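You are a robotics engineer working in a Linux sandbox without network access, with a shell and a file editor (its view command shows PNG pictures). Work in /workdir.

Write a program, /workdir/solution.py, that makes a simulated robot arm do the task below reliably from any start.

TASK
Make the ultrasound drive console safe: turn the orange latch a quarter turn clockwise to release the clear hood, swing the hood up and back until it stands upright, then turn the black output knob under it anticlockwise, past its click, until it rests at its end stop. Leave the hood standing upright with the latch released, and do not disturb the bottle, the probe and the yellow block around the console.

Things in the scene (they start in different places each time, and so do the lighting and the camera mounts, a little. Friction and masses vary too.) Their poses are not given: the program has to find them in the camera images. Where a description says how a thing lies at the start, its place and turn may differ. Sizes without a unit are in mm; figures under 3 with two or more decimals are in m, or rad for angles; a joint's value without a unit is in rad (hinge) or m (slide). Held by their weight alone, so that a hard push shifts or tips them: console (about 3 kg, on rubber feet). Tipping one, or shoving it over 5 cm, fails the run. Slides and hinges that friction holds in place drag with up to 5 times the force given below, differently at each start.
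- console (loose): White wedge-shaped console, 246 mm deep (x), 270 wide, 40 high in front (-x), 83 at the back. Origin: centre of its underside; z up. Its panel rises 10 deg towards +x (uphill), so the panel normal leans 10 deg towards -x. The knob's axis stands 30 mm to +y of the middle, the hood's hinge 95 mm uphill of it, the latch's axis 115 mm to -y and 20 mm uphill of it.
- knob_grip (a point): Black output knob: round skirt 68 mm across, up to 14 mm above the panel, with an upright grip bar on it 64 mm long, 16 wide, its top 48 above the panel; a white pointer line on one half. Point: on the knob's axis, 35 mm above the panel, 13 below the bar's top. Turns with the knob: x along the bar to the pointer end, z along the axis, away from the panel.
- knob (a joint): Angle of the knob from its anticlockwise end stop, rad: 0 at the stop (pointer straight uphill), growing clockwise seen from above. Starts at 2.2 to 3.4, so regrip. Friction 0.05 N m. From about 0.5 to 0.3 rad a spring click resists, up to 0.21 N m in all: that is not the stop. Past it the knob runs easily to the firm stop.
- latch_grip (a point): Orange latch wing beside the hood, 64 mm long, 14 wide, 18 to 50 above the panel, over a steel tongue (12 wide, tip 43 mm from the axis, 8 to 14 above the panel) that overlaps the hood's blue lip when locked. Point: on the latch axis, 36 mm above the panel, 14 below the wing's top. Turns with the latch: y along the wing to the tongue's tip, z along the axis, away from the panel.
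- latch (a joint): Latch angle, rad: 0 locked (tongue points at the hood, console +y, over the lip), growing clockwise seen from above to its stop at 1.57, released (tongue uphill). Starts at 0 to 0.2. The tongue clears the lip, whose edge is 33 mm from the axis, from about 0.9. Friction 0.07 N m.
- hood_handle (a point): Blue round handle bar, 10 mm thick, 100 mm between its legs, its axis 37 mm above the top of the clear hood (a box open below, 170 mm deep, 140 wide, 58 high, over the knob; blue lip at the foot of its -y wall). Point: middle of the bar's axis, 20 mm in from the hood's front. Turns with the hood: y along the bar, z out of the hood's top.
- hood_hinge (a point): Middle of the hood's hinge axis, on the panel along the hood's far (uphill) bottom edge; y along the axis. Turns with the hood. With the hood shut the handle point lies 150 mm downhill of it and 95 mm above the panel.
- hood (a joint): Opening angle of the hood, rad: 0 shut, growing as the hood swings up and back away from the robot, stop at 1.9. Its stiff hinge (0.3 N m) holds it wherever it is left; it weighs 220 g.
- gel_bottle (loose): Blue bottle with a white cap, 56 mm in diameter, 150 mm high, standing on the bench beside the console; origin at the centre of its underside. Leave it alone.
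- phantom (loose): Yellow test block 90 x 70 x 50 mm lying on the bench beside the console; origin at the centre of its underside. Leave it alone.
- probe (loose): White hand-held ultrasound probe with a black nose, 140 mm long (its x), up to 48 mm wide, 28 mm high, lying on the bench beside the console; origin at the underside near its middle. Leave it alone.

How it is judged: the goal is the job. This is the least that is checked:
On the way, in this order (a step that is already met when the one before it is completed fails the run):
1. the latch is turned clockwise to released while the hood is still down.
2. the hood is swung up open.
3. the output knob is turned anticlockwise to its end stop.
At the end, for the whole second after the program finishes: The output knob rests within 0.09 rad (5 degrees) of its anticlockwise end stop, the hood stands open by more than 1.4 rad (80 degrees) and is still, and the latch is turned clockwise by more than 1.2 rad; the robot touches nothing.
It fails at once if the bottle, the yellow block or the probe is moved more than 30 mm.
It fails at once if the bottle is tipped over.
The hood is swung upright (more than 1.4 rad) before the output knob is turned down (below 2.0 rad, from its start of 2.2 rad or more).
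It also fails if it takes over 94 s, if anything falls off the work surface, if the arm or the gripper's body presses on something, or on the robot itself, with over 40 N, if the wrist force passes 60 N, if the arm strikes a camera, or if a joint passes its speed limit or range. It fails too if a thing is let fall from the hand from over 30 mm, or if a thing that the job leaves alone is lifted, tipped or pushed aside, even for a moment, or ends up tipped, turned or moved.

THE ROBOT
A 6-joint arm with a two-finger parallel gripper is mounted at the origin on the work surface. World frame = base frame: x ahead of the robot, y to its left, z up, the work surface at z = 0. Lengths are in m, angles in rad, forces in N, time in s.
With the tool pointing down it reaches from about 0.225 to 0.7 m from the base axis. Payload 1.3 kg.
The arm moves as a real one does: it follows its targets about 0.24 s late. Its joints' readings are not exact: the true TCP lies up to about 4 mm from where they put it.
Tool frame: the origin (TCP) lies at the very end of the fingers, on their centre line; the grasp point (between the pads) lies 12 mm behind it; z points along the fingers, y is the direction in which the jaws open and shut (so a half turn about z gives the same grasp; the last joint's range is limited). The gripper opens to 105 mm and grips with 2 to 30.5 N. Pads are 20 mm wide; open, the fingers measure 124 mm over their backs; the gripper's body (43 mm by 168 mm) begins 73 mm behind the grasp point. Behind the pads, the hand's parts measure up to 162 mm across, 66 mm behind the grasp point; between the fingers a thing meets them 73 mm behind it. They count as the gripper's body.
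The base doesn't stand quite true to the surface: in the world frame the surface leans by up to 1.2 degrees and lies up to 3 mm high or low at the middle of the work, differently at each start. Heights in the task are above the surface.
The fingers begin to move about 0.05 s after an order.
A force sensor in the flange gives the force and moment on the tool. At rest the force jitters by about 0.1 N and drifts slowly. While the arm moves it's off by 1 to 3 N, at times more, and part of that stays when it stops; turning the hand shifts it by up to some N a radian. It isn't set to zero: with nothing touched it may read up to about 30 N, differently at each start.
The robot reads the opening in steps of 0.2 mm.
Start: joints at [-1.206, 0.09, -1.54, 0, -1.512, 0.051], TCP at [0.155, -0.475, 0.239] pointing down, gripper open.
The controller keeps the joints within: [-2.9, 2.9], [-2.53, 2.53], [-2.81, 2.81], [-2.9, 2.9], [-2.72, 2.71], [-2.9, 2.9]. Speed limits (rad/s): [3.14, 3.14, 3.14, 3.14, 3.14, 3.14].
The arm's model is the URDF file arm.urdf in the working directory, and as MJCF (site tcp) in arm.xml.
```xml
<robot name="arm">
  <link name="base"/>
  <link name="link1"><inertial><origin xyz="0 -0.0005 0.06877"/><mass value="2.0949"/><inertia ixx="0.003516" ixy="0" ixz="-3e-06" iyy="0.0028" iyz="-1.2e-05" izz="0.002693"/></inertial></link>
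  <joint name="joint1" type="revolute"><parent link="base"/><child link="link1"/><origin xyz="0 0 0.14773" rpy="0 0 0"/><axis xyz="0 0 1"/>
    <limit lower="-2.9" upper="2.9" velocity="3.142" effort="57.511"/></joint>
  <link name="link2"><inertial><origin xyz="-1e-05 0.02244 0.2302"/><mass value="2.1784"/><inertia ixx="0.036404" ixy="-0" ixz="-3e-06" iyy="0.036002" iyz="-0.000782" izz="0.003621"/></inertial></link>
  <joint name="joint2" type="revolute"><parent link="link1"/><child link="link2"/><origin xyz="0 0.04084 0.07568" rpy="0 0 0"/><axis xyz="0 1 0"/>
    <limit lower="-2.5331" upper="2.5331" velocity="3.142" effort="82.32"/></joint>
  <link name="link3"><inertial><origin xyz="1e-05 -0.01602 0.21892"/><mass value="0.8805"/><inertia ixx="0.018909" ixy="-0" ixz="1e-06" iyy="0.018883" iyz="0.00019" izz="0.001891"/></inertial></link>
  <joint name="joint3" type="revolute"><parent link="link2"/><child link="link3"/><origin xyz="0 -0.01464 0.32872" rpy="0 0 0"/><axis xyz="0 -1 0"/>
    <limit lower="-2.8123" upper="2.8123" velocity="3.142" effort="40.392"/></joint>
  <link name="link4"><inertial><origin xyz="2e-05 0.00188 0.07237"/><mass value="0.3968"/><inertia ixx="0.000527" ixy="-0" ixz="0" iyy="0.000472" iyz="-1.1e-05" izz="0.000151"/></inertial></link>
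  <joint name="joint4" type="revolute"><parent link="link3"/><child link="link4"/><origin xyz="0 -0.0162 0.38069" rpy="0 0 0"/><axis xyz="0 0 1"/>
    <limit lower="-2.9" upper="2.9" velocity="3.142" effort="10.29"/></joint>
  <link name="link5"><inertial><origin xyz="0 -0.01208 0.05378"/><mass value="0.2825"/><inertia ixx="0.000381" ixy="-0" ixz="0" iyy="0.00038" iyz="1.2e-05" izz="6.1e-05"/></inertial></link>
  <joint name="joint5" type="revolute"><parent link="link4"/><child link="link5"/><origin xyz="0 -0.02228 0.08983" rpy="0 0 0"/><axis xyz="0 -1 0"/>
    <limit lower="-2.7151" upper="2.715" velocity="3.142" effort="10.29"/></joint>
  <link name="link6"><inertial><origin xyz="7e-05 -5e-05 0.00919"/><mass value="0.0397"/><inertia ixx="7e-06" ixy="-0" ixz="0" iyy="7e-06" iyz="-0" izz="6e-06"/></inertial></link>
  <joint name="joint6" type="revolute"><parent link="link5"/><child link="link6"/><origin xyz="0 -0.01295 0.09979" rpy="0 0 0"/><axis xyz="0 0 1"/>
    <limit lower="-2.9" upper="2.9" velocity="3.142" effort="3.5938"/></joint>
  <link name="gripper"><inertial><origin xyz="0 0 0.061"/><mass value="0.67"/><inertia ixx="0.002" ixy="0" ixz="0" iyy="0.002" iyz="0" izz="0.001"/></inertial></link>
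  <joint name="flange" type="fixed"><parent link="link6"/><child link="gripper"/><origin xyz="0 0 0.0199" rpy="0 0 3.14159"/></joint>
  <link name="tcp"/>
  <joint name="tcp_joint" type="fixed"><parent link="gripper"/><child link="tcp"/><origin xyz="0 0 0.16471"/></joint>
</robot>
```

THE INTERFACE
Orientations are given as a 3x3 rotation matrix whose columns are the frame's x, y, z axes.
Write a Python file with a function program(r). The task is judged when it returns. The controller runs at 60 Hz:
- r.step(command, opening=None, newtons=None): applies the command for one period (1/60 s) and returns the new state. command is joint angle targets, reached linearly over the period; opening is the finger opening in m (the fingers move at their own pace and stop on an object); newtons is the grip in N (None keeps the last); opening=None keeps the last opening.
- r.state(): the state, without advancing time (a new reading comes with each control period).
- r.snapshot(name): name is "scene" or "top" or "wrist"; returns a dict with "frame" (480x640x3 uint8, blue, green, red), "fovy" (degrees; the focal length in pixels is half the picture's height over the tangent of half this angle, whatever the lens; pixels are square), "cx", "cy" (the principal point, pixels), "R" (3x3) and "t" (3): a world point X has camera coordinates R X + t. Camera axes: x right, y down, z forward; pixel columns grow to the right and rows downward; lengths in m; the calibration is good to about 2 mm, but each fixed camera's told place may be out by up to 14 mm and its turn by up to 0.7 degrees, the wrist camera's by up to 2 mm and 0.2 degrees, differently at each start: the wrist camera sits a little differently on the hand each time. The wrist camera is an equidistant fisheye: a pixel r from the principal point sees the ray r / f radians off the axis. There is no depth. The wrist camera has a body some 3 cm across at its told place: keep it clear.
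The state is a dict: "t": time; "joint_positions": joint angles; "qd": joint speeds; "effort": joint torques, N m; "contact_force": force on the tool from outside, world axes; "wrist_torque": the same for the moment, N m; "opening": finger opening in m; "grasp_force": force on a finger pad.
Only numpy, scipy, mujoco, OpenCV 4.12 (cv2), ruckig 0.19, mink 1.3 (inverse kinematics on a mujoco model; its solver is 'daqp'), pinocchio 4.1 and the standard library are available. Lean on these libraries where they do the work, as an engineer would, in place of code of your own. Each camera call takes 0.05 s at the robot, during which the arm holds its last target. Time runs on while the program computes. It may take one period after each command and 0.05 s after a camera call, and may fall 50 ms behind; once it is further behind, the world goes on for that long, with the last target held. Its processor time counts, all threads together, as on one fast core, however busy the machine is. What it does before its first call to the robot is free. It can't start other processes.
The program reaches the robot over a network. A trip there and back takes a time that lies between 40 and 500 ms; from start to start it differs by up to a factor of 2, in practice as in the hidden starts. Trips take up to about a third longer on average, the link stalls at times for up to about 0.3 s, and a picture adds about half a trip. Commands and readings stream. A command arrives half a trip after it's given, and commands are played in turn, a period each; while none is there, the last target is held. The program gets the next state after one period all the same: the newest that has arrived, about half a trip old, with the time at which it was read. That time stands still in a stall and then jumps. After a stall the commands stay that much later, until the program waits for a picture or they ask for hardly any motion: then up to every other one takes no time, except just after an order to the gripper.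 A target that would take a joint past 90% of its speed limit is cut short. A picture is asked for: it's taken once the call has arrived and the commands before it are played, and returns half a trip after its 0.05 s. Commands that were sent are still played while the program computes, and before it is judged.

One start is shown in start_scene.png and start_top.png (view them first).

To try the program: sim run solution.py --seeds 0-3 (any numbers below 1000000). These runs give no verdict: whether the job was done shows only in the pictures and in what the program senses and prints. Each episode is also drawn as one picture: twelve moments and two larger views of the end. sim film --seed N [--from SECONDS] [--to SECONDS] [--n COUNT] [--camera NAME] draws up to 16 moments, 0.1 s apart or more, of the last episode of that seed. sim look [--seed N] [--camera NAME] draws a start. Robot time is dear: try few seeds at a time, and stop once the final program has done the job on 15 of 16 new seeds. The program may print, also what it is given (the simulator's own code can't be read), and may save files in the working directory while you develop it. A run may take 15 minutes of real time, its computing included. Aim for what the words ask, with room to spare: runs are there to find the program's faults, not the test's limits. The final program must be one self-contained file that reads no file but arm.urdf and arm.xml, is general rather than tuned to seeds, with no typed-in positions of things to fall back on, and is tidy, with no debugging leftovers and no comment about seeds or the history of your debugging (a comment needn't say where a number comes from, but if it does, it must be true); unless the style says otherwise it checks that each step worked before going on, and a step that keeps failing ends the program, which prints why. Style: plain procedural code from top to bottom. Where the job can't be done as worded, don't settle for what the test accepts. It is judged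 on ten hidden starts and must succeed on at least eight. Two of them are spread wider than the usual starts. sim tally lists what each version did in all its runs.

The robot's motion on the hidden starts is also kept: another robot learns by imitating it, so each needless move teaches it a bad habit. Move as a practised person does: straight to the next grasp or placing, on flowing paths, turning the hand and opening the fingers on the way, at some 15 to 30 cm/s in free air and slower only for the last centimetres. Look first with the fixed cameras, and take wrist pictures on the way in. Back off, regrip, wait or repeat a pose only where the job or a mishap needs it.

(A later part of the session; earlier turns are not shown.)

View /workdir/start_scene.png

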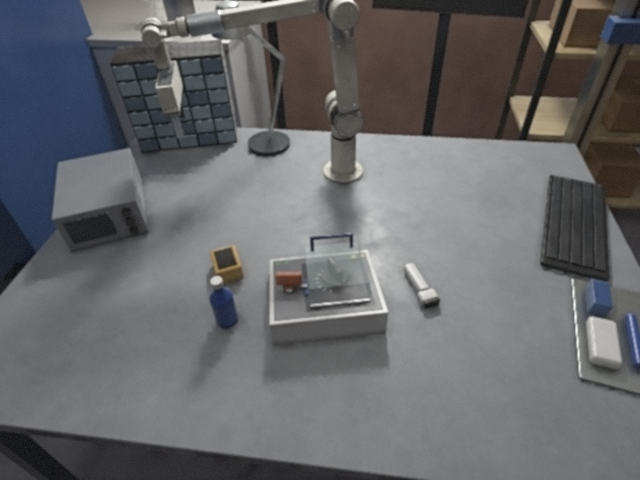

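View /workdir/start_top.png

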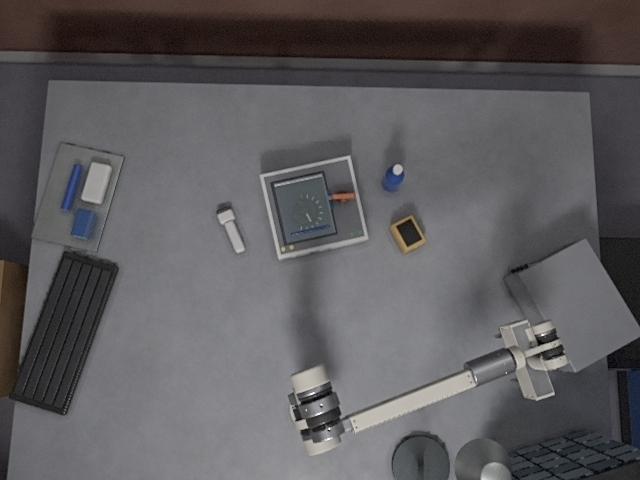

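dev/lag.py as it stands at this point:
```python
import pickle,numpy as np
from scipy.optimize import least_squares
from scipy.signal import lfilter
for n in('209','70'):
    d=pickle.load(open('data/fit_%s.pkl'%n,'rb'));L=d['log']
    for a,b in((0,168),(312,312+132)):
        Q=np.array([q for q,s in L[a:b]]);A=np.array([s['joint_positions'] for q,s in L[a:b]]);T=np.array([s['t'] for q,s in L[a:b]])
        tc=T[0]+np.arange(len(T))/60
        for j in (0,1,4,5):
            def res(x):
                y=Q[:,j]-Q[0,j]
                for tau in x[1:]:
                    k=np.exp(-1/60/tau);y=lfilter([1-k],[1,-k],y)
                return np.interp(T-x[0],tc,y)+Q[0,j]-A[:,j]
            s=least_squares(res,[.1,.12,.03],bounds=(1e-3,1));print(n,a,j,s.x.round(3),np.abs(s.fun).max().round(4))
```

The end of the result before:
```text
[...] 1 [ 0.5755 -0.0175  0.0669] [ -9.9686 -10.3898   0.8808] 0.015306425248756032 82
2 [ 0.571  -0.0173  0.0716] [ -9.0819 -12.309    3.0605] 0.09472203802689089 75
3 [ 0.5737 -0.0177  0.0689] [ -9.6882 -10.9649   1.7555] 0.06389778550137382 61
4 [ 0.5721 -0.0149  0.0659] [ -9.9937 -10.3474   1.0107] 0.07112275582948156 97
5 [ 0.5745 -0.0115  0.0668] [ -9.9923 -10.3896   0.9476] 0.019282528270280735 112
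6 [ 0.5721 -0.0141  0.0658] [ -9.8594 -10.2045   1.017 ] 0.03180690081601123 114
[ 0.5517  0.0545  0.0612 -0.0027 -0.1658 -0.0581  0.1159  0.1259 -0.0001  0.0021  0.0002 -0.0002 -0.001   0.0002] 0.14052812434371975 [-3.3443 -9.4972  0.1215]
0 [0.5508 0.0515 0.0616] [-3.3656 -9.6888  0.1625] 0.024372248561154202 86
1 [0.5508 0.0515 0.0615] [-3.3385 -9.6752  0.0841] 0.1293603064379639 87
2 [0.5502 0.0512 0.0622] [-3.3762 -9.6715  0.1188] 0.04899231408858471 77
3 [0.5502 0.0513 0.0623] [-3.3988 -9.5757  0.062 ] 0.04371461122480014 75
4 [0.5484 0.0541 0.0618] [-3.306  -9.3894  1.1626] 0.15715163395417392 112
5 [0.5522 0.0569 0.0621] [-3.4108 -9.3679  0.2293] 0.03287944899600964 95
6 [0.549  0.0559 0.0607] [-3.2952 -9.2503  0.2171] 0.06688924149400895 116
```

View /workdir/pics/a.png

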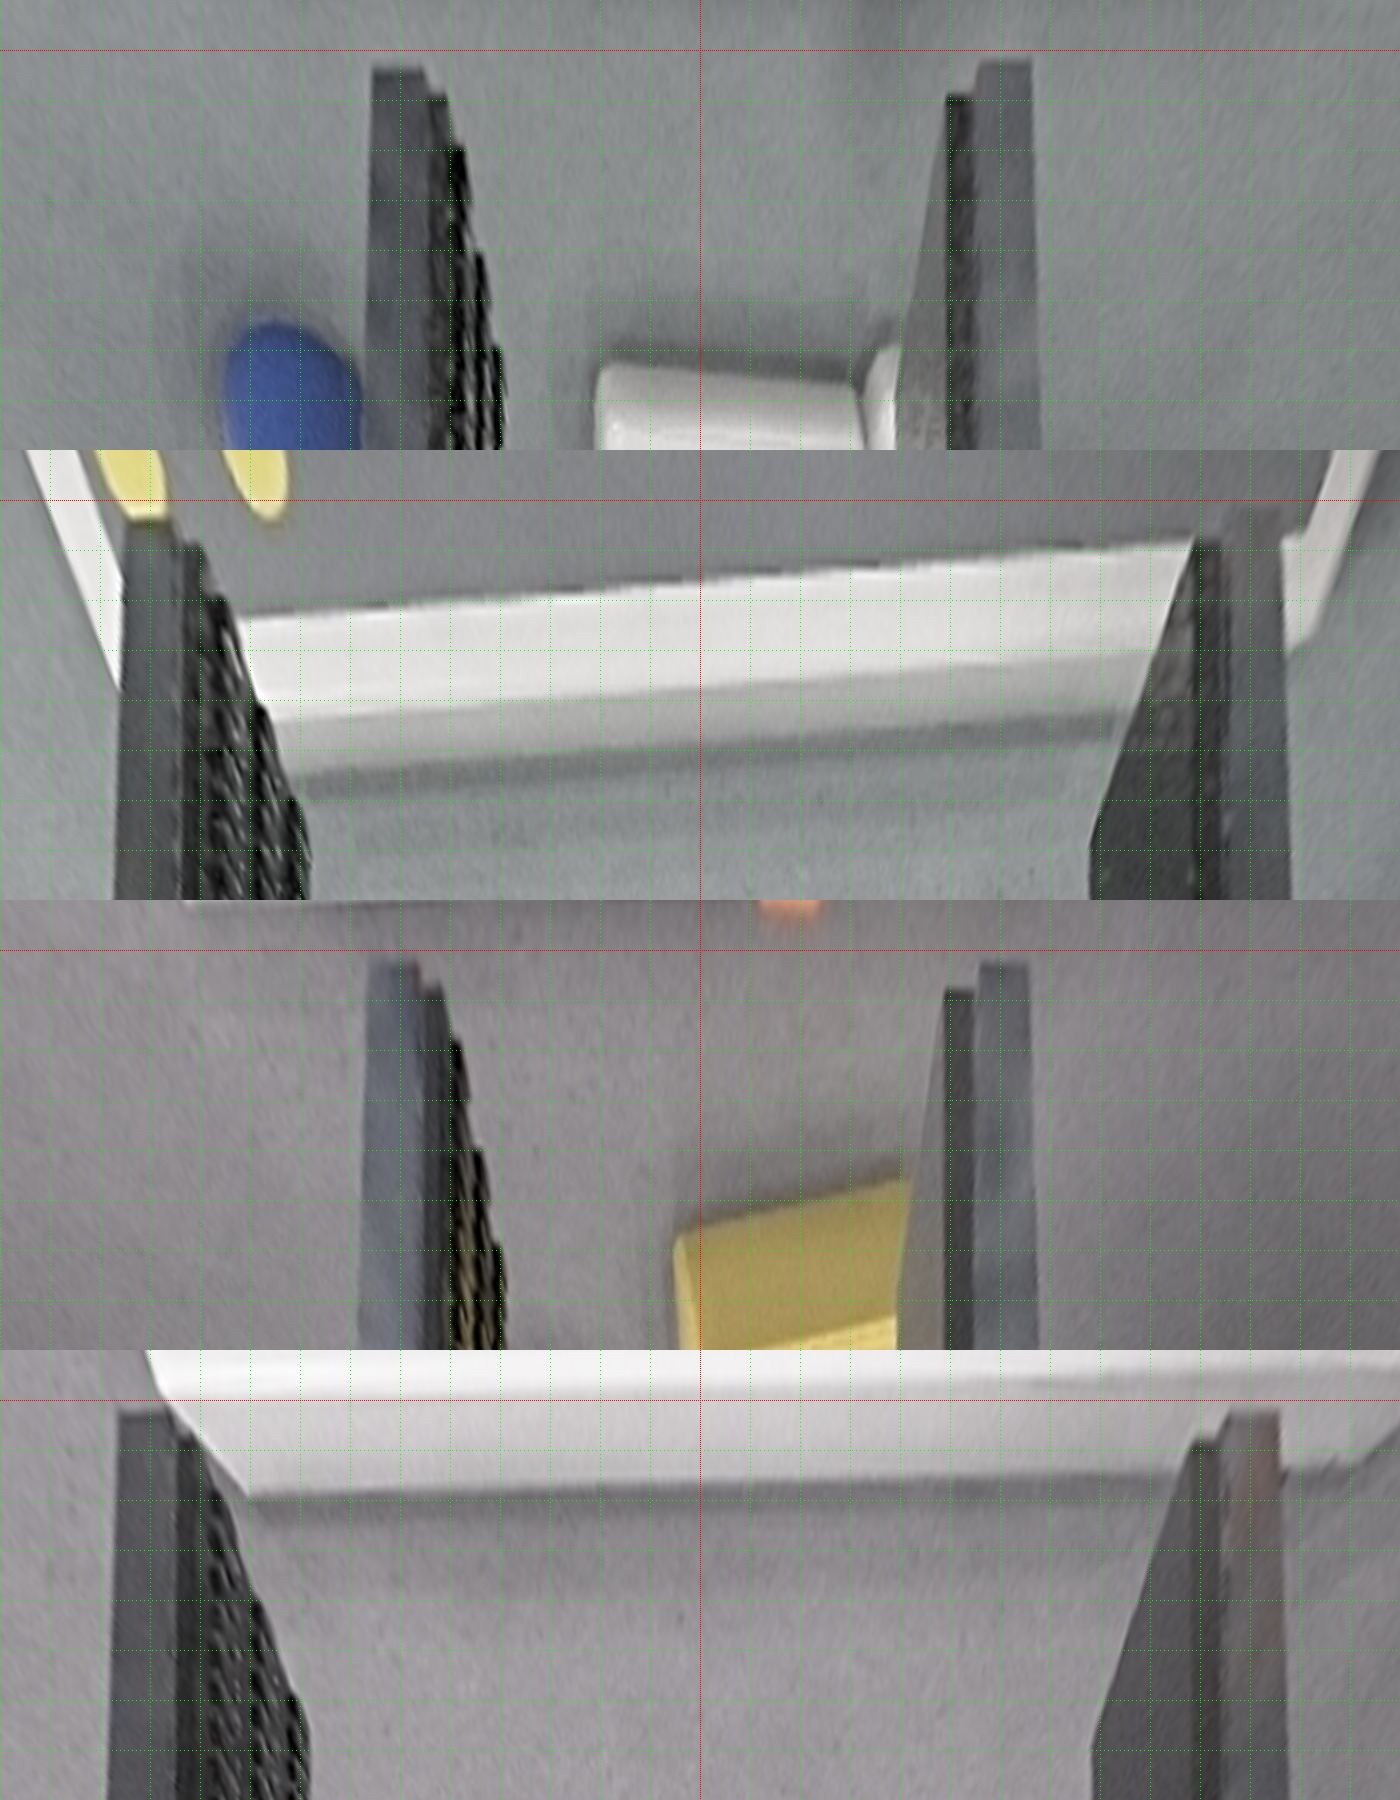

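```bash
cd /workdir; cat > solution.py <<'E'
"""Make the ultrasound console safe: release the latch, raise the hood, turn the knob to its stop.

Lengths are in m, angles in rad. A pose is a pair (position, rotation matrix). The panel frame
has its origin in the middle of the console's panel, x uphill and z along the panel's normal.
The hand's orientation is a frame (z along the fingers) followed by a spin about z; with the
fingers pointing down, a growing spin is clockwise seen from above.
"""
from types import SimpleNamespace

import cv2
import mink
import mujoco
import numpy as np
import ruckig
from scipy.interpolate import BSpline
from scipy.ndimage import map_coordinates
from scipy.optimize import least_squares
from scipy.spatial.transform import Rotation

X, Y, Z = np.eye(3)
PERIOD = 1 / 60
ATTEMPTS = 3

# The console, in the panel frame.
PANEL_SLOPE = np.radians(10)
PANEL_HEIGHT = 0.0615                  # of the panel's middle above the bench
INSET = np.array([0.116, 0.126])       # half size of the grey field within the white rim
KNOB = np.array([-0.010, 0.030, 0.0])
LATCH = KNOB + [0.020, -0.115, 0.0]
HINGE = KNOB + [0.095, 0.0, 0.0]
HANDLE = np.array([-0.150, 0.0, 0.095])  # from the hinge, with the hood shut
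LATCH_TOP, KNOB_TOP = 0.050, 0.048
LATCH_WIDTH, KNOB_WIDTH, HANDLE_WIDTH = 0.014, 0.016, 0.010
LATCH_STOP = np.pi / 2
UPRIGHT = np.pi / 2 + PANEL_SLOPE      # hood angle at which it stands vertical

# Grasps and viewpoints: where the fingertips go.
LATCH_GRASP = LATCH + 0.025 * Z
KNOB_GRASP = KNOB + 0.022 * Z
HANDLE_DEPTH = 0.018                   # how far the tips reach past the bar's axis
VIEW_HEIGHT = 0.19
APPROACH_OPENING = 0.045
REGRIP_OPENING = 0.085                 # lets the fingers circle the knob's bar

# Motion.
SPEED, ACCELERATION, JERK = 0.28, 0.6, 3.0
PICTURE_SPEED = 0.10
SPIN_RATE = 2.2
SPIN_LIMIT = 2.8                       # last joint's range, less a margin
SHOULDER = np.array([0.0, 0.0, 0.2234])
WRIST_TO_TCP = 0.2844
WRIST_REACH = 0.765                    # shoulder to wrist with the elbow still well bent
FORCE_LIMIT = 35.0
STOP_TORQUE = 0.10                     # rise over the running torque that marks an end stop

ARM = mink.Configuration(mujoco.MjModel.from_xml_path("arm.xml"))
TCP_TASK = mink.FrameTask("tcp", "site", position_cost=1.0, orientation_cost=0.3)
JOINT_LIMITS = [mink.ConfigurationLimit(ARM.model)]


class StepFailed(Exception):
    """A step did not work; the message says why."""


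# ---------------------------------------------------------------- geometry

def rotation(vector):
    return Rotation.from_rotvec(vector).as_matrix()


def to_world(pose, points):
    return np.asarray(points) @ pose[1].T + pose[0]


def to_local(pose, points):
    return (points - pose[0]) @ pose[1]


def unit(vectors):
    return vectors / np.linalg.norm(vectors, axis=-1, keepdims=True)


def smoothstep(x):
    x = np.clip(x, 0.0, 1.0)
    return x * x * (3 - 2 * x)


def tcp_pose(q):
    ARM.update(q)
    matrix = ARM.get_transform_frame_to_world("tcp", "site").as_matrix()
    return matrix[:3, 3], matrix[:3, :3]


def solve_joints(position, orientation, q, iterations=2):
    ARM.update(q)
    TCP_TASK.set_target(
        mink.SE3.from_rotation_and_translation(mink.SO3.from_matrix(orientation), position))
    for _ in range(iterations):
        ARM.integrate_inplace(mink.solve_ik(ARM, [TCP_TASK], 1.0, "daqp", 1e-8,
                                            limits=JOINT_LIMITS), 1.0)
    return ARM.q


def hand_frame(panel, lean=0.0):
    """Fingers along the panel's inward normal, their tips leaning further uphill by `lean`."""
    return panel[1] @ rotation(-lean * Y) @ np.diag([1.0, -1.0, -1.0])


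def handle_grasp(panel, hood, lean):
    bar = to_world(panel, HINGE + rotation(hood * Y) @ HANDLE)
    return bar + HANDLE_DEPTH * hand_frame(panel, lean)[:, 2]


# ---------------------------------------------------------------- vision

def take_picture(r, name, shift=0.0):
    """A snapshot with its lens model; `shift` corrects the told calibration, in camera axes."""
    picture = dict(r.snapshot(name))
    picture["t"] = picture["t"] + shift
    picture["fisheye"] = name == "wrist"
    picture["focal"] = picture["frame"].shape[0] / 2 / np.tan(np.radians(picture["fovy"]) / 2)
    picture["centre"] = np.array([picture["cx"], picture["cy"]])
    picture["white"] = np.minimum.reduce(cv2.split(picture["frame"])).astype(np.float32)
    return picture


def project(picture, points):
    seen = points @ picture["R"].T + picture["t"]
    if picture["fisheye"]:
        radius = np.linalg.norm(seen[..., :2], axis=-1, keepdims=True) + 1e-12
        scale = np.arctan2(radius, seen[..., 2:]) / radius
    else:
        scale = 1 / seen[..., 2:]
    return seen[..., :2] * scale * picture["focal"] + picture["centre"]


def back_project(picture, pixel, height):
    """The world point at the given height that a pixel sees."""
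    ray = (pixel - picture["centre"]) / picture["focal"]
    if picture["fisheye"]:
        ray = unit(ray) * np.tan(np.linalg.norm(ray))
    ray = np.append(ray, 1.0) @ picture["R"]
    eye = -picture["t"] @ picture["R"]
    return eye + ray * (height - eye[2]) / ray[2]


def sample(image, pixels):
    return map_coordinates(image, [pixels[..., 1], pixels[..., 0]], order=1, mode="nearest")


def colour_mask(picture, low_hue, high_hue):
    hsv = cv2.cvtColor(picture["frame"], cv2.COLOR_BGR2HSV)
    return cv2.inRange(hsv, (low_hue, 90, 40), (high_hue, 255, 255))


def outline(edges):
    """Points and directions along edges (start, end, direction to the bright side, count)."""
    points = [np.linspace(start, end, count) for start, end, _, count in edges]
    along = [np.tile(unit(np.subtract(end, start)), (count, 1)) for start, end, _, count in edges]
    bright = [np.tile(side, (count, 1)) for _, _, side, count in edges]
    return np.vstack(points), np.vstack(along), np.vstack(bright)


def panel_outline():
    """The border between the grey field and the white rim."""
    u, v = INSET
    edges = []
    for s in (-1, 1):
        edges.append(([s * u, -0.95 * v, 0], [s * u, 0.95 * v, 0], s * X, 30))
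        edges.append(([-0.95 * u, s * v, 0], [0.95 * u, s * v, 0], s * Y, 30))
    return outline(edges)


def finger_outline(opening):
    """The ends and backs of the fingers as the wrist camera sees them, in the tool frame."""
    h = opening / 2
    edges = []
    for s in (-1, 1):
        edges.append(([0.01, s * (h + 0.004), -0.0013], [0.01, s * (h + 0.007), -0.0013], Z, 8))
        edges.append(([0.01, s * (h + 0.0081), -0.004], [0.01, s * (h + 0.0088), -0.030],
                      s * Y, 12))
    return outline(edges)


def fit_outline(picture, model, pose, spread):
    """Move a pose until the model's edges lie on those in the picture.

    `spread` is how far the pose may be out, in its own axes (3 lengths, 3 angles).
    Returns the pose and the share of the model's points that ended up on an edge.
    """
    points, along, bright = model
    image = cv2.GaussianBlur(picture["white"], (0, 0), 0.8)

    def moved(x):
        change = x * spread
        return to_world(pose, change[:3]), pose[1] @ rotation(change[3:])

    def pixels(x, offset=0.0):
        return project(picture, to_world(moved(x), points + offset))

    def contrast(at, normals):
        return sample(image, at + normals) - sample(image, at - normals)

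    x = np.zeros(6)
    start = pixels(x)
    normals = unit(pixels(x, 1e-3 * along) - start) @ [[0, 1], [-1, 0]]
    normals *= np.sign(np.sum(normals * (pixels(x, 1e-3 * bright) - start), 1, keepdims=True))

    shifts = np.mgrid[-12:13:1.5, -12:13:1.5].reshape(2, -1).T
    votes = np.clip(contrast(start + shifts[:, None], 1.5 * normals), 0, 25).sum(1)
    guess = start + shifts[votes.argmax()]

    for reach in (5.0, 2.0):
        steps = np.arange(-reach, reach + 0.01, 0.2)
        strength = contrast(guess + steps[:, None, None] * normals, normals)
        edges = guess + steps[strength.argmax(0), None] * normals
        found = (strength.max(0) > 6) & (np.abs(steps[strength.argmax(0)]) < reach - 0.1)

        def misses(x):
            return np.sum((pixels(x) - edges) * normals, 1)[found]

        x = least_squares(lambda x: np.append(misses(x), 0.3 * x), x, loss="soft_l1",
                          f_scale=0.3, ftol=1e-3, max_nfev=12).x
        guess = pixels(x)
    return moved(x), np.sum(np.abs(misses(x)) < 1.0) / len(points)


def wrist_camera_shift(r):
    """The error in the wrist camera's told place, from where it sees the fingers at rest."""
    picture = take_picture(r, "wrist")
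    state = r.state()
    told = tcp_pose(state["joint_positions"])
    seen, share = fit_outline(picture, finger_outline(state["opening"]), told,
                              np.array([2e-3, 2e-3, 2e-3, 1e-4, 1e-4, 1e-4]))
    if share < 0.5:
        print("The fingers are hard to see: using the wrist camera's told place.")
        return np.zeros(3)
    return picture["R"] @ (seen[0] - told[0])


def search_panel(picture, yaws):
    """A rough panel pose: the orange patch and the yaw that put the white rim in its place."""
    _, _, stats, centres = cv2.connectedComponentsWithStats(colour_mask(picture, 2, 14))
    points, _, bright = panel_outline()
    orientations = Rotation.from_euler("ZY", [(yaw, -PANEL_SLOPE) for yaw in yaws]).as_matrix()
    wing = LATCH + (LATCH_TOP - 0.005) * Z
    best, panel = 8.0, None
    for patch in 1 + np.argsort(-stats[1:, cv2.CC_STAT_AREA])[:8]:
        if stats[patch, cv2.CC_STAT_AREA] < 25:
            break
        latch = back_project(picture, centres[patch], PANEL_HEIGHT + wing[2])
        inner, rim, outer = (
            sample(picture["white"], project(picture, latch + (
                points + offset * bright - wing) @ orientations.transpose(0, 2, 1)))
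            for offset in (-0.007, 0.0045, 0.016))
        scores = np.clip(rim - np.maximum(inner, outer), 0, 40).mean(1)
        if scores.max() > best:
            best, orientation = scores.max(), orientations[scores.argmax()]
            panel = latch - orientation @ wing, orientation
    if panel is None:
        raise StepFailed("the console is not to be seen")
    return panel


def refine_panel(picture, panel, tilt_spread):
    spread = np.array([0.005, 0.005, 0.003, tilt_spread, tilt_spread, 0.02])
    panel, share = fit_outline(picture, panel_outline(), panel, spread)
    if share < 0.35:
        raise StepFailed("the console's rim is not where it should be in the wrist picture")
    return panel


def find_stripe(picture, image, panel, pivot, axis, ends, flank, angles, name):
    """The angle about an axis at which a line shows brighter than its two flanks."""
    line = np.linspace(*ends, 20)
    turns = rotation(np.outer(angles, axis)).transpose(0, 2, 1)
    image = cv2.GaussianBlur(image.astype(np.float32), (0, 0), 1.5)
    left, middle, right = (
        sample(image, project(picture, to_world(panel, pivot + (line + s * flank) @ turns)))
        for s in (-1, 0, 1))
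    scores = (middle - (left + right) / 2).mean(1)
    if scores.max() < 25:
        raise StepFailed(f"the {name} is not to be seen")
    return angles[scores > 0.9 * scores.max()].mean()


def latch_angle(picture, panel):
    return find_stripe(picture, colour_mask(picture, 2, 14), panel, LATCH + LATCH_TOP * Z, -Z,
                       (-0.029 * Y, 0.029 * Y), 0.010 * X, np.arange(-0.3, 1.9, 0.01), "latch")


def knob_angle(picture, panel):
    return find_stripe(picture, picture["white"], panel, KNOB + KNOB_TOP * Z, -Z,
                       (0.008 * X, 0.028 * X), 0.0055 * Y, np.arange(-0.4, 3.9, 0.01), "pointer")


def hood_angle(picture, panel):
    return find_stripe(picture, colour_mask(picture, 100, 125), panel, HINGE, Y,
                       (HANDLE - 0.045 * Y, HANDLE + 0.045 * Y), 0.012 * unit(np.cross(Y, HANDLE)),
                       np.arange(-0.2, 2.1, 0.01), "hood's handle")


# ---------------------------------------------------------------- motion

def new_hand(r):
    """What was last commanded, and the force sensor's zero."""
    q = np.array(r.state()["joint_positions"])
    position, frame = tcp_pose(q)
    hand = SimpleNamespace(r=r, q=q, position=position, frame=frame, spin=0.0,
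                           velocity=np.zeros(3), zero=np.zeros(6), guarded=True)
    hand.zero = load(hand)
    return hand


def load(hand):
    """Force and moment on the tool, in tool axes, since the sensor was last zeroed."""
    state = hand.r.state()
    orientation = tcp_pose(state["joint_positions"])[1]
    return np.append(state["contact_force"] @ orientation,
                     state["wrist_torque"] @ orientation) - hand.zero


def command(hand, position, frame, spin, opening=None):
    """One control period towards a pose; a large force stops the arm where it is."""
    q = solve_joints(position, frame @ rotation(spin * Z), hand.q)
    if np.linalg.norm(tcp_pose(q)[0] - position) > 0.003:
        raise StepFailed("the arm cannot reach that far")
    hand.q, hand.position, hand.frame, hand.spin = q, position, frame, spin
    hand.r.step(q, opening)
    force = np.linalg.norm(load(hand)[:3])
    if hand.guarded and force > FORCE_LIMIT:
        raise StepFailed(f"the hand met a force of {force:.0f} N")


def hold_until(hand, condition, timeout, opening=None, newtons=None):
    for _ in range(int(timeout / PERIOD)):
        if condition(hand.r.step(hand.q, opening, newtons)):
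            return True
    return False


def profile(distance, speed, acceleration, jerk, start_speed=0.0, end_speed=0.0):
    """The distance covered at each control period of a jerk-limited move."""
    request, trajectory = ruckig.InputParameter(1), ruckig.Trajectory(1)
    request.current_position, request.target_position = [0.0], [distance]
    request.current_velocity = [min(start_speed, speed)]
    request.target_velocity = [min(end_speed, speed)]
    request.max_velocity, request.max_acceleration = [speed], [acceleration]
    request.max_jerk = [jerk]
    ruckig.Ruckig(1).calculate(request, trajectory)
    count = max(1, int(np.ceil(trajectory.duration / PERIOD)))
    times = np.linspace(0, trajectory.duration, count + 1)[1:]
    return np.array([trajectory.at_time(t)[0][0] for t in times])


def glide(hand, corners, frame, spin, opening=None, turning=(0.0, 1.0), end_speed=0.0):
    """Move to the last of the corners on a curve that rounds the others.

    The hand turns and the fingers take their opening over the `turning` part of the way.
    """
    lead = [hand.position + 0.3 * hand.velocity] if hand.velocity.any() else []
    corners = np.array([hand.position, *lead, *corners])
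    degree = min(2, len(corners) - 1)
    knots = np.pad(np.linspace(0, 1, len(corners) - degree + 1), degree, mode="edge")
    curve = BSpline(knots, corners, degree)(np.linspace(0, 1, 400))
    lengths = np.append(0, np.cumsum(np.linalg.norm(np.diff(curve, axis=0), axis=1)))

    first_frame, first_spin = hand.frame, hand.spin
    tilt = Rotation.from_matrix(first_frame.T @ frame).as_rotvec()
    begin, end = np.multiply(turning, lengths[-1])
    speed = min(SPEED, SPIN_RATE * (end - begin) / (1.5 * abs(spin - first_spin) + 1e-6))
    start_speed, hand.velocity = np.linalg.norm(hand.velocity), np.zeros(3)
    for s in profile(lengths[-1], speed, ACCELERATION, JERK, start_speed, end_speed):
        part = smoothstep((s - begin) / (end - begin))
        position = np.array([np.interp(s, lengths, axis) for axis in curve.T])
        command(hand, position, first_frame @ rotation(part * tilt),
                first_spin + part * (spin - first_spin), opening if s >= begin else None)
    hand.velocity = min(end_speed, speed) * unit(curve[-1] - curve[-2])


def twist(hand, spin, end_rate=0.0):
    """Turn the hand about its own axis; returns the resisting torque at each period."""
    first, direction = hand.spin, np.sign(spin - hand.spin)
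    torques = []
    for s in profile(abs(spin - first), SPIN_RATE, 4.0, 20.0, end_speed=end_rate):
        command(hand, hand.position, hand.frame, first + direction * s)
        torques.append(-direction * load(hand)[5])
    return torques


def spin_lag(hand):
    return hand.q[5] - hand.r.state()["joint_positions"][5]


def twist_to_stop(hand, stop, name):
    """Turn to the spin at which the end stop should be, and on slowly until it is felt."""
    direction, creep = np.sign(stop - hand.spin), 0.25
    torques = twist(hand, stop - 0.03 * direction, creep)
    running = np.median(torques[len(torques) // 2:])
    while direction * (hand.spin - stop) < 0.35:
        command(hand, hand.position, hand.frame, hand.spin + direction * creep * PERIOD)
        beyond = direction * (hand.spin - spin_lag(hand) - stop)
        if beyond > -0.02 and -direction * load(hand)[5] > running + STOP_TORQUE:
            return
    raise StepFailed(f"the {name}'s end stop was not felt")


def check_grip(hand, width, name):
    opening = hand.r.state()["opening"]
    if abs(opening - width) > 0.004:
        raise StepFailed(f"the fingers are {opening * 1000:.0f} mm apart, so not on the {name}")


def grip(hand, width, newtons, name):
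    """Close on a thing of known width as soon as the arm has caught up with its target."""
    def arrived(state):
        miss = np.linalg.norm(tcp_pose(state["joint_positions"])[0] - hand.position)
        return miss < 0.003 and abs(spin_lag(hand)) < 0.08

    if not hold_until(hand, arrived, 2.0):
        raise StepFailed(f"the hand did not get to the {name}")
    hand.zero = hand.zero + load(hand)
    hold_until(hand, lambda s: s["grasp_force"] > 0.7 * newtons and s["opening"] < width + 0.004,
               2.0, 0.0, newtons)
    check_grip(hand, width, name)


def release(hand, width, opening):
    if not hold_until(hand, lambda s: s["opening"] > width + 0.004, 2.0, opening):
        raise StepFailed("the fingers did not open")


def back_off(hand, panel):
    """Let go and withdraw along the fingers to above everything on the console."""
    hand.guarded, hand.velocity = False, np.zeros(3)
    hold_until(hand, lambda s: False, 0.4, min(hand.r.state()["opening"] + 0.014, 0.1))
    rise = max(VIEW_HEIGHT + 0.03 - to_local(panel, hand.position)[2], 0.01)
    glide(hand, [hand.position - rise * hand.frame[:, 2]], hand.frame, hand.spin)
    hand.zero, hand.guarded = hand.zero + load(hand), True


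# ---------------------------------------------------------------- the job

def look(hand, job):
    """A wrist picture, with the panel's pose brought up to date from it."""
    picture = take_picture(hand.r, "wrist", job.camera_shift)
    job.panel = refine_panel(picture, job.panel, 0.003)
    return picture


def knob_strokes(hand, panel, angle):
    """The (start, end) spins that turn the knob to its stop: one stroke if the wrist allows."""
    frame, position = hand_frame(panel), to_world(panel, KNOB_GRASP)
    q = np.append(hand.q[:5], hand.q[5] - hand.spin)
    at_stop = solve_joints(position, frame, q, iterations=15)[5]
    for end in (0.0, -np.pi):
        if at_stop + end - 0.25 > -SPIN_LIMIT and at_stop + end + angle < SPIN_LIMIT:
            return [(end + angle, end)]
    change = np.clip(np.pi / 2 - at_stop, 1.0, angle - 0.5)
    return [(angle - np.pi, change - np.pi), (change, 0.0)]


def locate_console(hand, job, retry):
    picture = take_picture(hand.r, "scene" if retry else "top")
    job.panel = search_panel(picture, np.radians(np.arange(-90, 91)))


def release_latch(hand, job, retry):
    view = to_world(job.panel, LATCH + VIEW_HEIGHT * Z)
    if retry:
        glide(hand, [view], hand_frame(job.panel), -np.pi / 2, APPROACH_OPENING)
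    else:
        heading = unit(view - hand.position)
        view -= 0.03 * heading
        glide(hand, [view - 0.08 * heading + 0.04 * Z, view], hand_frame(job.panel), -np.pi / 2,
              APPROACH_OPENING, (0.0, 0.95), PICTURE_SPEED)

    picture = take_picture(hand.r, "wrist", job.camera_shift)
    yaw = np.arctan2(job.panel[1][1, 0], job.panel[1][0, 0])
    rough = search_panel(picture, yaw + np.radians(np.arange(-5, 5.1, 0.5)))
    job.panel = refine_panel(picture, rough, 0.012)
    angle = np.clip(latch_angle(picture, job.panel), 0.0, LATCH_STOP - 0.1)
    job.knob = knob_angle(picture, job.panel)

    way = to_world(job.panel, [LATCH_GRASP + 0.10 * Z, LATCH_GRASP + 0.04 * Z, LATCH_GRASP])
    glide(hand, way, hand_frame(job.panel), angle - np.pi / 2, turning=(0.0, 0.6))
    grip(hand, LATCH_WIDTH, 30, "latch")
    twist_to_stop(hand, LATCH_STOP - np.pi / 2, "latch")
    check_grip(hand, LATCH_WIDTH, "latch")
    release(hand, LATCH_WIDTH, 0.034)


def upright_lean(panel):
    """The least lean of the hand with which the arm reaches the upright hood's handle."""
    for lean in np.radians(np.arange(0, 21)):
        wrist = handle_grasp(panel, UPRIGHT, lean) - WRIST_TO_TCP * hand_frame(panel, lean)[:, 2]
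        if np.linalg.norm(wrist - SHOULDER) < WRIST_REACH:
            break
    return lean


def raise_hood(hand, job, retry):
    first_stroke = knob_strokes(hand, job.panel, job.knob)[0]
    spin = np.pi / 2 if first_stroke[0] > 0 else -np.pi / 2
    if retry:
        glide(hand, [to_world(job.panel, KNOB + 0.24 * Z)], hand_frame(job.panel), spin,
              APPROACH_OPENING)
        picture = look(hand, job)
        start = np.clip(hood_angle(picture, job.panel), 0.0, UPRIGHT - 0.05)
        way, turning = [], (0.0, 0.7)
    else:
        start = 0.0
        way, turning = [to_world(job.panel, LATCH + 0.15 * Z)], (0.13, 0.8)

    last_lean = upright_lean(job.panel)
    lean = last_lean * start / UPRIGHT
    frame, grasp = hand_frame(job.panel, lean), handle_grasp(job.panel, start, lean)
    way += [grasp - 0.08 * frame[:, 2], grasp - 0.03 * frame[:, 2], grasp]
    glide(hand, way, frame, spin, APPROACH_OPENING, turning)
    grip(hand, HANDLE_WIDTH, 20, "hood's handle")

    # The round bar pivots between the pads as the hand follows its arc.
    for angle in start + profile(UPRIGHT - start, 0.8, 1.5, 6.0):
        lean = last_lean * angle / UPRIGHT
        command(hand, handle_grasp(job.panel, angle, lean), hand_frame(job.panel, lean), spin)
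        check_grip(hand, HANDLE_WIDTH, "hood's handle")
    hold_until(hand, lambda s: np.linalg.norm(
        tcp_pose(s["joint_positions"])[0] - hand.position) < 0.004, 1.0)
    check_grip(hand, HANDLE_WIDTH, "hood's handle")
    release(hand, HANDLE_WIDTH, 0.024)


def turn_knob_down(hand, job, retry):
    frame, view = hand_frame(job.panel), to_world(job.panel, KNOB + (VIEW_HEIGHT - 0.01) * Z)
    spin = knob_strokes(hand, job.panel, job.knob)[0][0]
    if retry:
        glide(hand, [view], frame, spin, APPROACH_OPENING)
    else:
        clear = hand.position - 0.115 * hand.frame[:, 2]
        above = to_world(job.panel, KNOB + 0.01 * X + (VIEW_HEIGHT + 0.035) * Z)
        glide(hand, [clear, above, view], frame, spin, APPROACH_OPENING, (0.25, 1.0),
              PICTURE_SPEED)

    picture = look(hand, job)
    job.knob = max(knob_angle(picture, job.panel), 0.1)
    strokes = knob_strokes(hand, job.panel, job.knob)
    way = to_world(job.panel, [KNOB_GRASP + 0.08 * Z, KNOB_GRASP + 0.04 * Z, KNOB_GRASP])
    glide(hand, way, hand_frame(job.panel), strokes[0][0], turning=(0.0, 0.6))
    grip(hand, KNOB_WIDTH, 30, "knob")
    if len(strokes) > 1:
        twist(hand, strokes[0][1])
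        hold_until(hand, lambda s: abs(spin_lag(hand)) < 0.05, 1.0)
        check_grip(hand, KNOB_WIDTH, "knob")
        release(hand, KNOB_WIDTH, REGRIP_OPENING)
        twist(hand, strokes[1][0])
        grip(hand, KNOB_WIDTH, 30, "knob")
    twist_to_stop(hand, strokes[-1][1], "knob")
    check_grip(hand, KNOB_WIDTH, "knob")
    release(hand, KNOB_WIDTH, APPROACH_OPENING)

    glide(hand, [to_world(job.panel, KNOB + 0.15 * Z)], hand.frame, hand.spin)
    job.picture = look(hand, job)
    job.knob = knob_angle(job.picture, job.panel)
    if job.knob > 0.08:
        raise StepFailed(f"the knob still stands at {job.knob:.2f} rad")


def confirm_safe(hand, job, retry):
    latch = latch_angle(job.picture, job.panel)
    hood = hood_angle(take_picture(hand.r, "scene"), job.panel)
    if latch < 1.3 or hood < 1.45:
        raise StepFailed(f"the latch stands at {latch:.2f} rad and the hood at {hood:.2f} rad")
    print(f"Done, as seen by the cameras: latch {latch:.2f}, hood {hood:.2f}, "
          f"knob {job.knob:.2f} rad.")


def program(r):
    hand = new_hand(r)
    job = SimpleNamespace(camera_shift=wrist_camera_shift(r), panel=None, knob=None, picture=None)
    for step in (locate_console, release_latch, raise_hood, turn_knob_down, confirm_safe):
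        for attempt in range(ATTEMPTS):
            try:
                step(hand, job, retry=attempt > 0)
                break
            except StepFailed as failure:
                print(f"{step.__name__}, attempt {attempt + 1}: {failure}.")
                if step not in (locate_console, confirm_safe):
                    back_off(hand, job.panel)
        else:
            print(f"Giving up: {step.__name__} keeps failing.")
            return
E
cat > dev/logrun.py <<'E'
import sys,pickle,os,time,numpy as np
sys.path.insert(0,'/workdir')
import solution as S
class P:
    def __init__(s,r): s.r=r;s.log=[];s.pics=[];s.ev=[]
    def state(s): return s.r.state()
    def step(s,q,opening=None,newtons=None):
        st=s.r.step(q,opening,newtons);s.log.append((np.array(q),st,opening));return st
    def snapshot(s,n):
        c=s.r.snapshot(n);s.pics.append((n,c,s.r.state(),len(s.log)));return c
def program(r):
    p=P(r)
    def wrap(name,show):
        f=getattr(S,name)
        def g(*a,**k):
            t=time.process_time();p.ev.append((name,len(p.log),r.state()['t']));o=f(*a,**k)
            if show: print('%.2f %s %.0fms'%(r.state()['t'],name,(time.process_time()-t)*1e3),show(o))
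            return o
        g.__name__=name;setattr(S,name,g)
    ps=lambda o:(o[0].round(4).tolist(),S.Rotation.from_matrix(o[1]).as_euler('ZYX',True).round(2).tolist())
    wrap('fit_outline',lambda o:(ps(o[0]),round(float(o[1]),2)));wrap('search_panel',ps)
    wrap('wrist_camera_shift',lambda o:(o*1e3).round(2))
    for n in('latch_angle','knob_angle','hood_angle','upright_lean'):wrap(n,lambda o:round(float(o),3))
    for n in('glide','grip','twist','twist_to_stop','release','back_off'):wrap(n,None)
    if 'PATCH' in globals(): PATCH(S,p)
    try: S.program(p)
    finally:
        tag='%.3f'%abs(p.pics[1][1]['t'][0]);print('log',tag)
        pickle.dump(dict(log=p.log,pics=p.pics,ev=p.ev),open('/workdir/data/run_%s.pkl'%tag,'wb'))
E
cat > dev/offline.py <<'E'
import sys,pickle,glob,time,cv2,numpy as np
sys.path.insert(0,'.');import solution as S
np.set_printoptions(precision=4,suppress=True,linewidth=160)
class F:
    def __init__(s,c,st=None):s.c=c;s.st=st
    def snapshot(s,n):return s.c
    def state(s):return s.st
eu=lambda p:(p[0],S.Rotation.from_matrix(p[1]).as_euler('ZYX',True))
caps=[pickle.load(open(f,'rb')) for f in sorted(glob.glob('data/cap*'))][::-1]
fo=S.fit_outline
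def g(*a):
    o=fo(*a);print('  share %.2f'%o[1],end=' ');return o
S.fit_outline=g
for f in sorted(glob.glob('data/look/wrist*')):
    print(f,S.wrist_camera_shift(F(dict(caps[0]['wrist'],frame=cv2.imread(f)),caps[0]['s']))*1e3)
for f in sorted(glob.glob('data/look/top*')):
    t=time.time();p=S.search_panel(S.take_picture(F(dict(caps[0]['top'],frame=cv2.imread(f))),'top'),np.radians(np.arange(-90,91)));print(f,*eu(p),'%.3f'%(time.time()-t),np.degrees(S.upright_lean(p)))
for cap,n in zip(caps,('209','70')):
    t=time.time();sh=S.wrist_camera_shift(F(cap['wrist'],cap['s']));print(sh,time.time()-t)
    d=pickle.load(open('data/fit_%s.pkl'%n,'rb'))
    print('scene',*eu(S.search_panel(S.take_picture(F(d['scene']),'scene'),np.radians(np.arange(-90,91)))))
    t=time.time();pic=S.take_picture(F(d['pics'][0]),'wrist',sh)
    p=S.search_panel(pic,d['yaw']+np.radians(np.arange(-5,5.1,.5)));print(*eu(p),time.time()-t)
    p=S.refine_panel(pic,p,.012);print(*eu(p),time.time()-t,S.latch_angle(pic,p),S.knob_angle(pic,p),time.time()-t)
    for c in d['pics'][1:]:
        pic=S.take_picture(F(c),'wrist',sh);p2=S.refine_panel(pic,p,.003);print(*eu(p2),S.latch_angle(pic,p2),S.knob_angle(pic,p2),S.hood_angle(pic,p2))
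E
python dev/offline.py
```

```text
  share 1.00 data/look/wrist_10.png [-0.4017  2.0762  1.768 ]
  share 1.00 data/look/wrist_11.png [1.4167 2.4708 1.6975]
  share 1.00 data/look/wrist_12.png [ 0.6104  0.8961 -0.6483]
  share 1.00 data/look/wrist_13.png [ 1.7969  1.4642 -0.1951]
  share 1.00 data/look/wrist_14.png [1.3063 2.1169 0.4513]
  share 1.00 data/look/wrist_15.png [-0.9676  1.2238 -0.5434]
  share 1.00 data/look/wrist_16.png [ 0.4269  2.477  -0.0331]
  share 1.00 data/look/wrist_17.png [ 0.3735  0.3584 -0.8561]
  share 1.00 data/look/wrist_18.png [ 1.0098  2.6472 -0.2763]
  share 1.00 data/look/wrist_19.png [-0.2873  1.5223  1.0988]
  share 0.93 data/look/wrist_20.png [ 0.8495  1.4022 -0.265 ]
  share 1.00 data/look/wrist_21.png [0.8892 0.6881 0.0497]
  share 1.00 data/look/wrist_22.png [1.1506 1.6676 1.5809]
  share 1.00 data/look/wrist_23.png [ 1.0001  2.0412 -0.903 ]
  share 1.00 data/look/wrist_24.png [-0.6116 -0.4626  0.9153]
  share 1.00 data/look/wrist_25.png [-0.3165  2.004   0.9593]
data/look/top_10.png [ 0.5208 -0.048   0.0604] [-22. -10.   0.] 0.022 0.0
data/look/top_11.png [ 0.5054 -0.0563  0.0604] [-19. -10.  -0.] 0.018 0.0
data/look/top_12.png [0.4978 0.0425 0.0604] [ -9. -10.   0.] 0.018 0.0
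data/look/top_13.png [0.5637 0.1414 0.0604] [ 18. -10.   0.] 0.029 0.0
data/look/top_14.png [0.5499 0.0041 0.0604] [ -6. -10.   0.] 0.027 0.0
data/look/top_15.png [0.5207 0.0657 0.0604] [-29. -10.  -0.] 0.029 0.0
data/look/top_16.png [ 0.535  -0.0725  0.0604] [-25. -10.  -0.] 0.022 0.0
data/look/top_17.png [ 0.5656 -0.11    0.0604] [ 10. -10.  -0.] 0.015 0.0
data/look/top_18.png [ 0.6119 -0.0861  0.0604] [-13. -10.  -0.] 0.041 8.0
data/look/top_19.png [0.5808 0.102  0.0604] [ -9. -10.   0.] 0.017 2.0
data/look/top_20.png [ 0.5425 -0.0922  0.0604] [ -1. -10.   0.] 0.025 0.0
data/look/top_21.png [ 0.5171 -0.1023  0.0604] [-41. -10.   0.] 0.017 0.0
data/look/top_22.png [ 0.5289 -0.0573  0.0604] [  6. -10.   0.] 0.017 0.0
data/look/top_23.png [0.5693 0.126  0.0604] [ 11. -10.   0.] 0.017 0.0
data/look/top_24.png [ 0.5652 -0.0918  0.0604] [-26. -10.   0.] 0.019 0.0
data/look/top_25.png [ 0.5753 -0.1068  0.0604] [ -3. -10.   0.] 0.036 0.0
data/look/top_26.png [0.6406 0.0216 0.0604] [  2. -10.  -0.] 0.029 12.000000000000002
data/look/top_27.png [ 0.58   -0.1547  0.0604] [ -3. -10.   0.] 0.040 2.0
data/look/top_28.png [ 0.5568 -0.0303  0.0604] [-21. -10.   0.] 0.052 0.0
data/look/top_29.png [ 0.5349 -0.0066  0.0604] [-19. -10.  -0.] 0.027 0.0
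data/look/top_30.png [0.5829 0.0791 0.0604] [ 20. -10.   0.] 0.014 0.0
data/look/top_31.png [ 0.5498 -0.0524  0.0604] [ 24. -10.   0.] 0.016 0.0
data/look/top_32.png [ 0.6436 -0.0791  0.0604] [-34. -10.   0.] 0.029 14.999999999999998
data/look/top_33.png [0.5051 0.103  0.0604] [ -3. -10.   0.] 0.018 0.0
  share 1.00 [0.0016 0.0023 0.0003] 0.007738351821899414
scene [ 0.5576 -0.014   0.0604] [ -7. -10.   0.]
[ 0.5765 -0.0155  0.0604] [-10.5 -10.   -0. ] 0.0034978389739990234
  share 0.70 [ 0.5749 -0.0149  0.0665] [-10.0411 -10.0393   0.8955] 0.015024185180664062 0.06000000000000032 2.875000000000003 0.021576881408691406
  share 0.72 [ 0.5747 -0.015   0.0664] [ -9.9766 -10.1873   1.0085] 0.055000000000000326 2.885000000000003 0.045000000000000207
  share 0.65 [ 0.5746 -0.015   0.0665] [-10.1335 -10.2069   0.6745] 0.05500000000000032 2.8650000000000033 0.07500000000000023
  share 0.57 [ 0.5762 -0.0155  0.065 ] [-10.4545  -9.2979  -0.1317] 0.08500000000000034 2.8800000000000026 -0.01999999999999985
  share 0.84 [ 0.5743 -0.0147  0.0667] [-9.8991 -9.9678  2.1407] 0.05000000000000031 2.940000000000003 0.1400000000000003
  share 0.93 [ 0.5757 -0.014   0.0668] [ -9.9497 -10.2569   0.9055] 0.07500000000000034 2.865000000000003 1.6653345369377348e-16
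  share 0.93 [ 0.5745 -0.0129  0.0669] [ -9.8826 -10.189    0.9963] 0.07500000000000033 2.865000000000003 1.6653345369377348e-16
  share 1.00 [-0.0005  0.0021  0.0004] 0.009752035140991211
scene [0.5689 0.0573 0.0604] [  3. -10.   0.]
[0.5525 0.0552 0.0604] [ -4. -10.   0.] 0.0027217864990234375
  share 0.73 [0.5516 0.0535 0.0614] [-3.4077 -9.5196  0.1055] 0.01218414306640625 0.06000000000000032 2.4700000000000024 0.017980098724365234
  share 0.73 [0.5516 0.0535 0.0613] [-3.4061 -9.5949  0.0722] 0.055000000000000326 2.4650000000000025 0.02500000000000019
  share 0.67 [0.551  0.0533 0.0621] [-3.433  -9.5218  0.1684] 0.06000000000000033 2.470000000000003 0.02500000000000019
  share 0.65 [0.5508 0.0533 0.0622] [-3.3878 -9.6105  0.204 ] 0.06000000000000033 2.4600000000000026 0.0350000000000002
  share 0.89 [0.5506 0.0535 0.0618] [-3.3146 -9.1888  1.0846] 0.040000000000000306 2.5150000000000032 0.08000000000000024
  share 0.83 [0.5517 0.0549 0.0615] [-3.4161 -9.4624  0.2483] 0.06500000000000032 2.4550000000000027 0.010000000000000175
  share 0.97 [0.5507 0.0553 0.0618] [-3.3011 -9.2577  0.2118] 0.05500000000000032 2.4650000000000025 -0.004999999999999838
```

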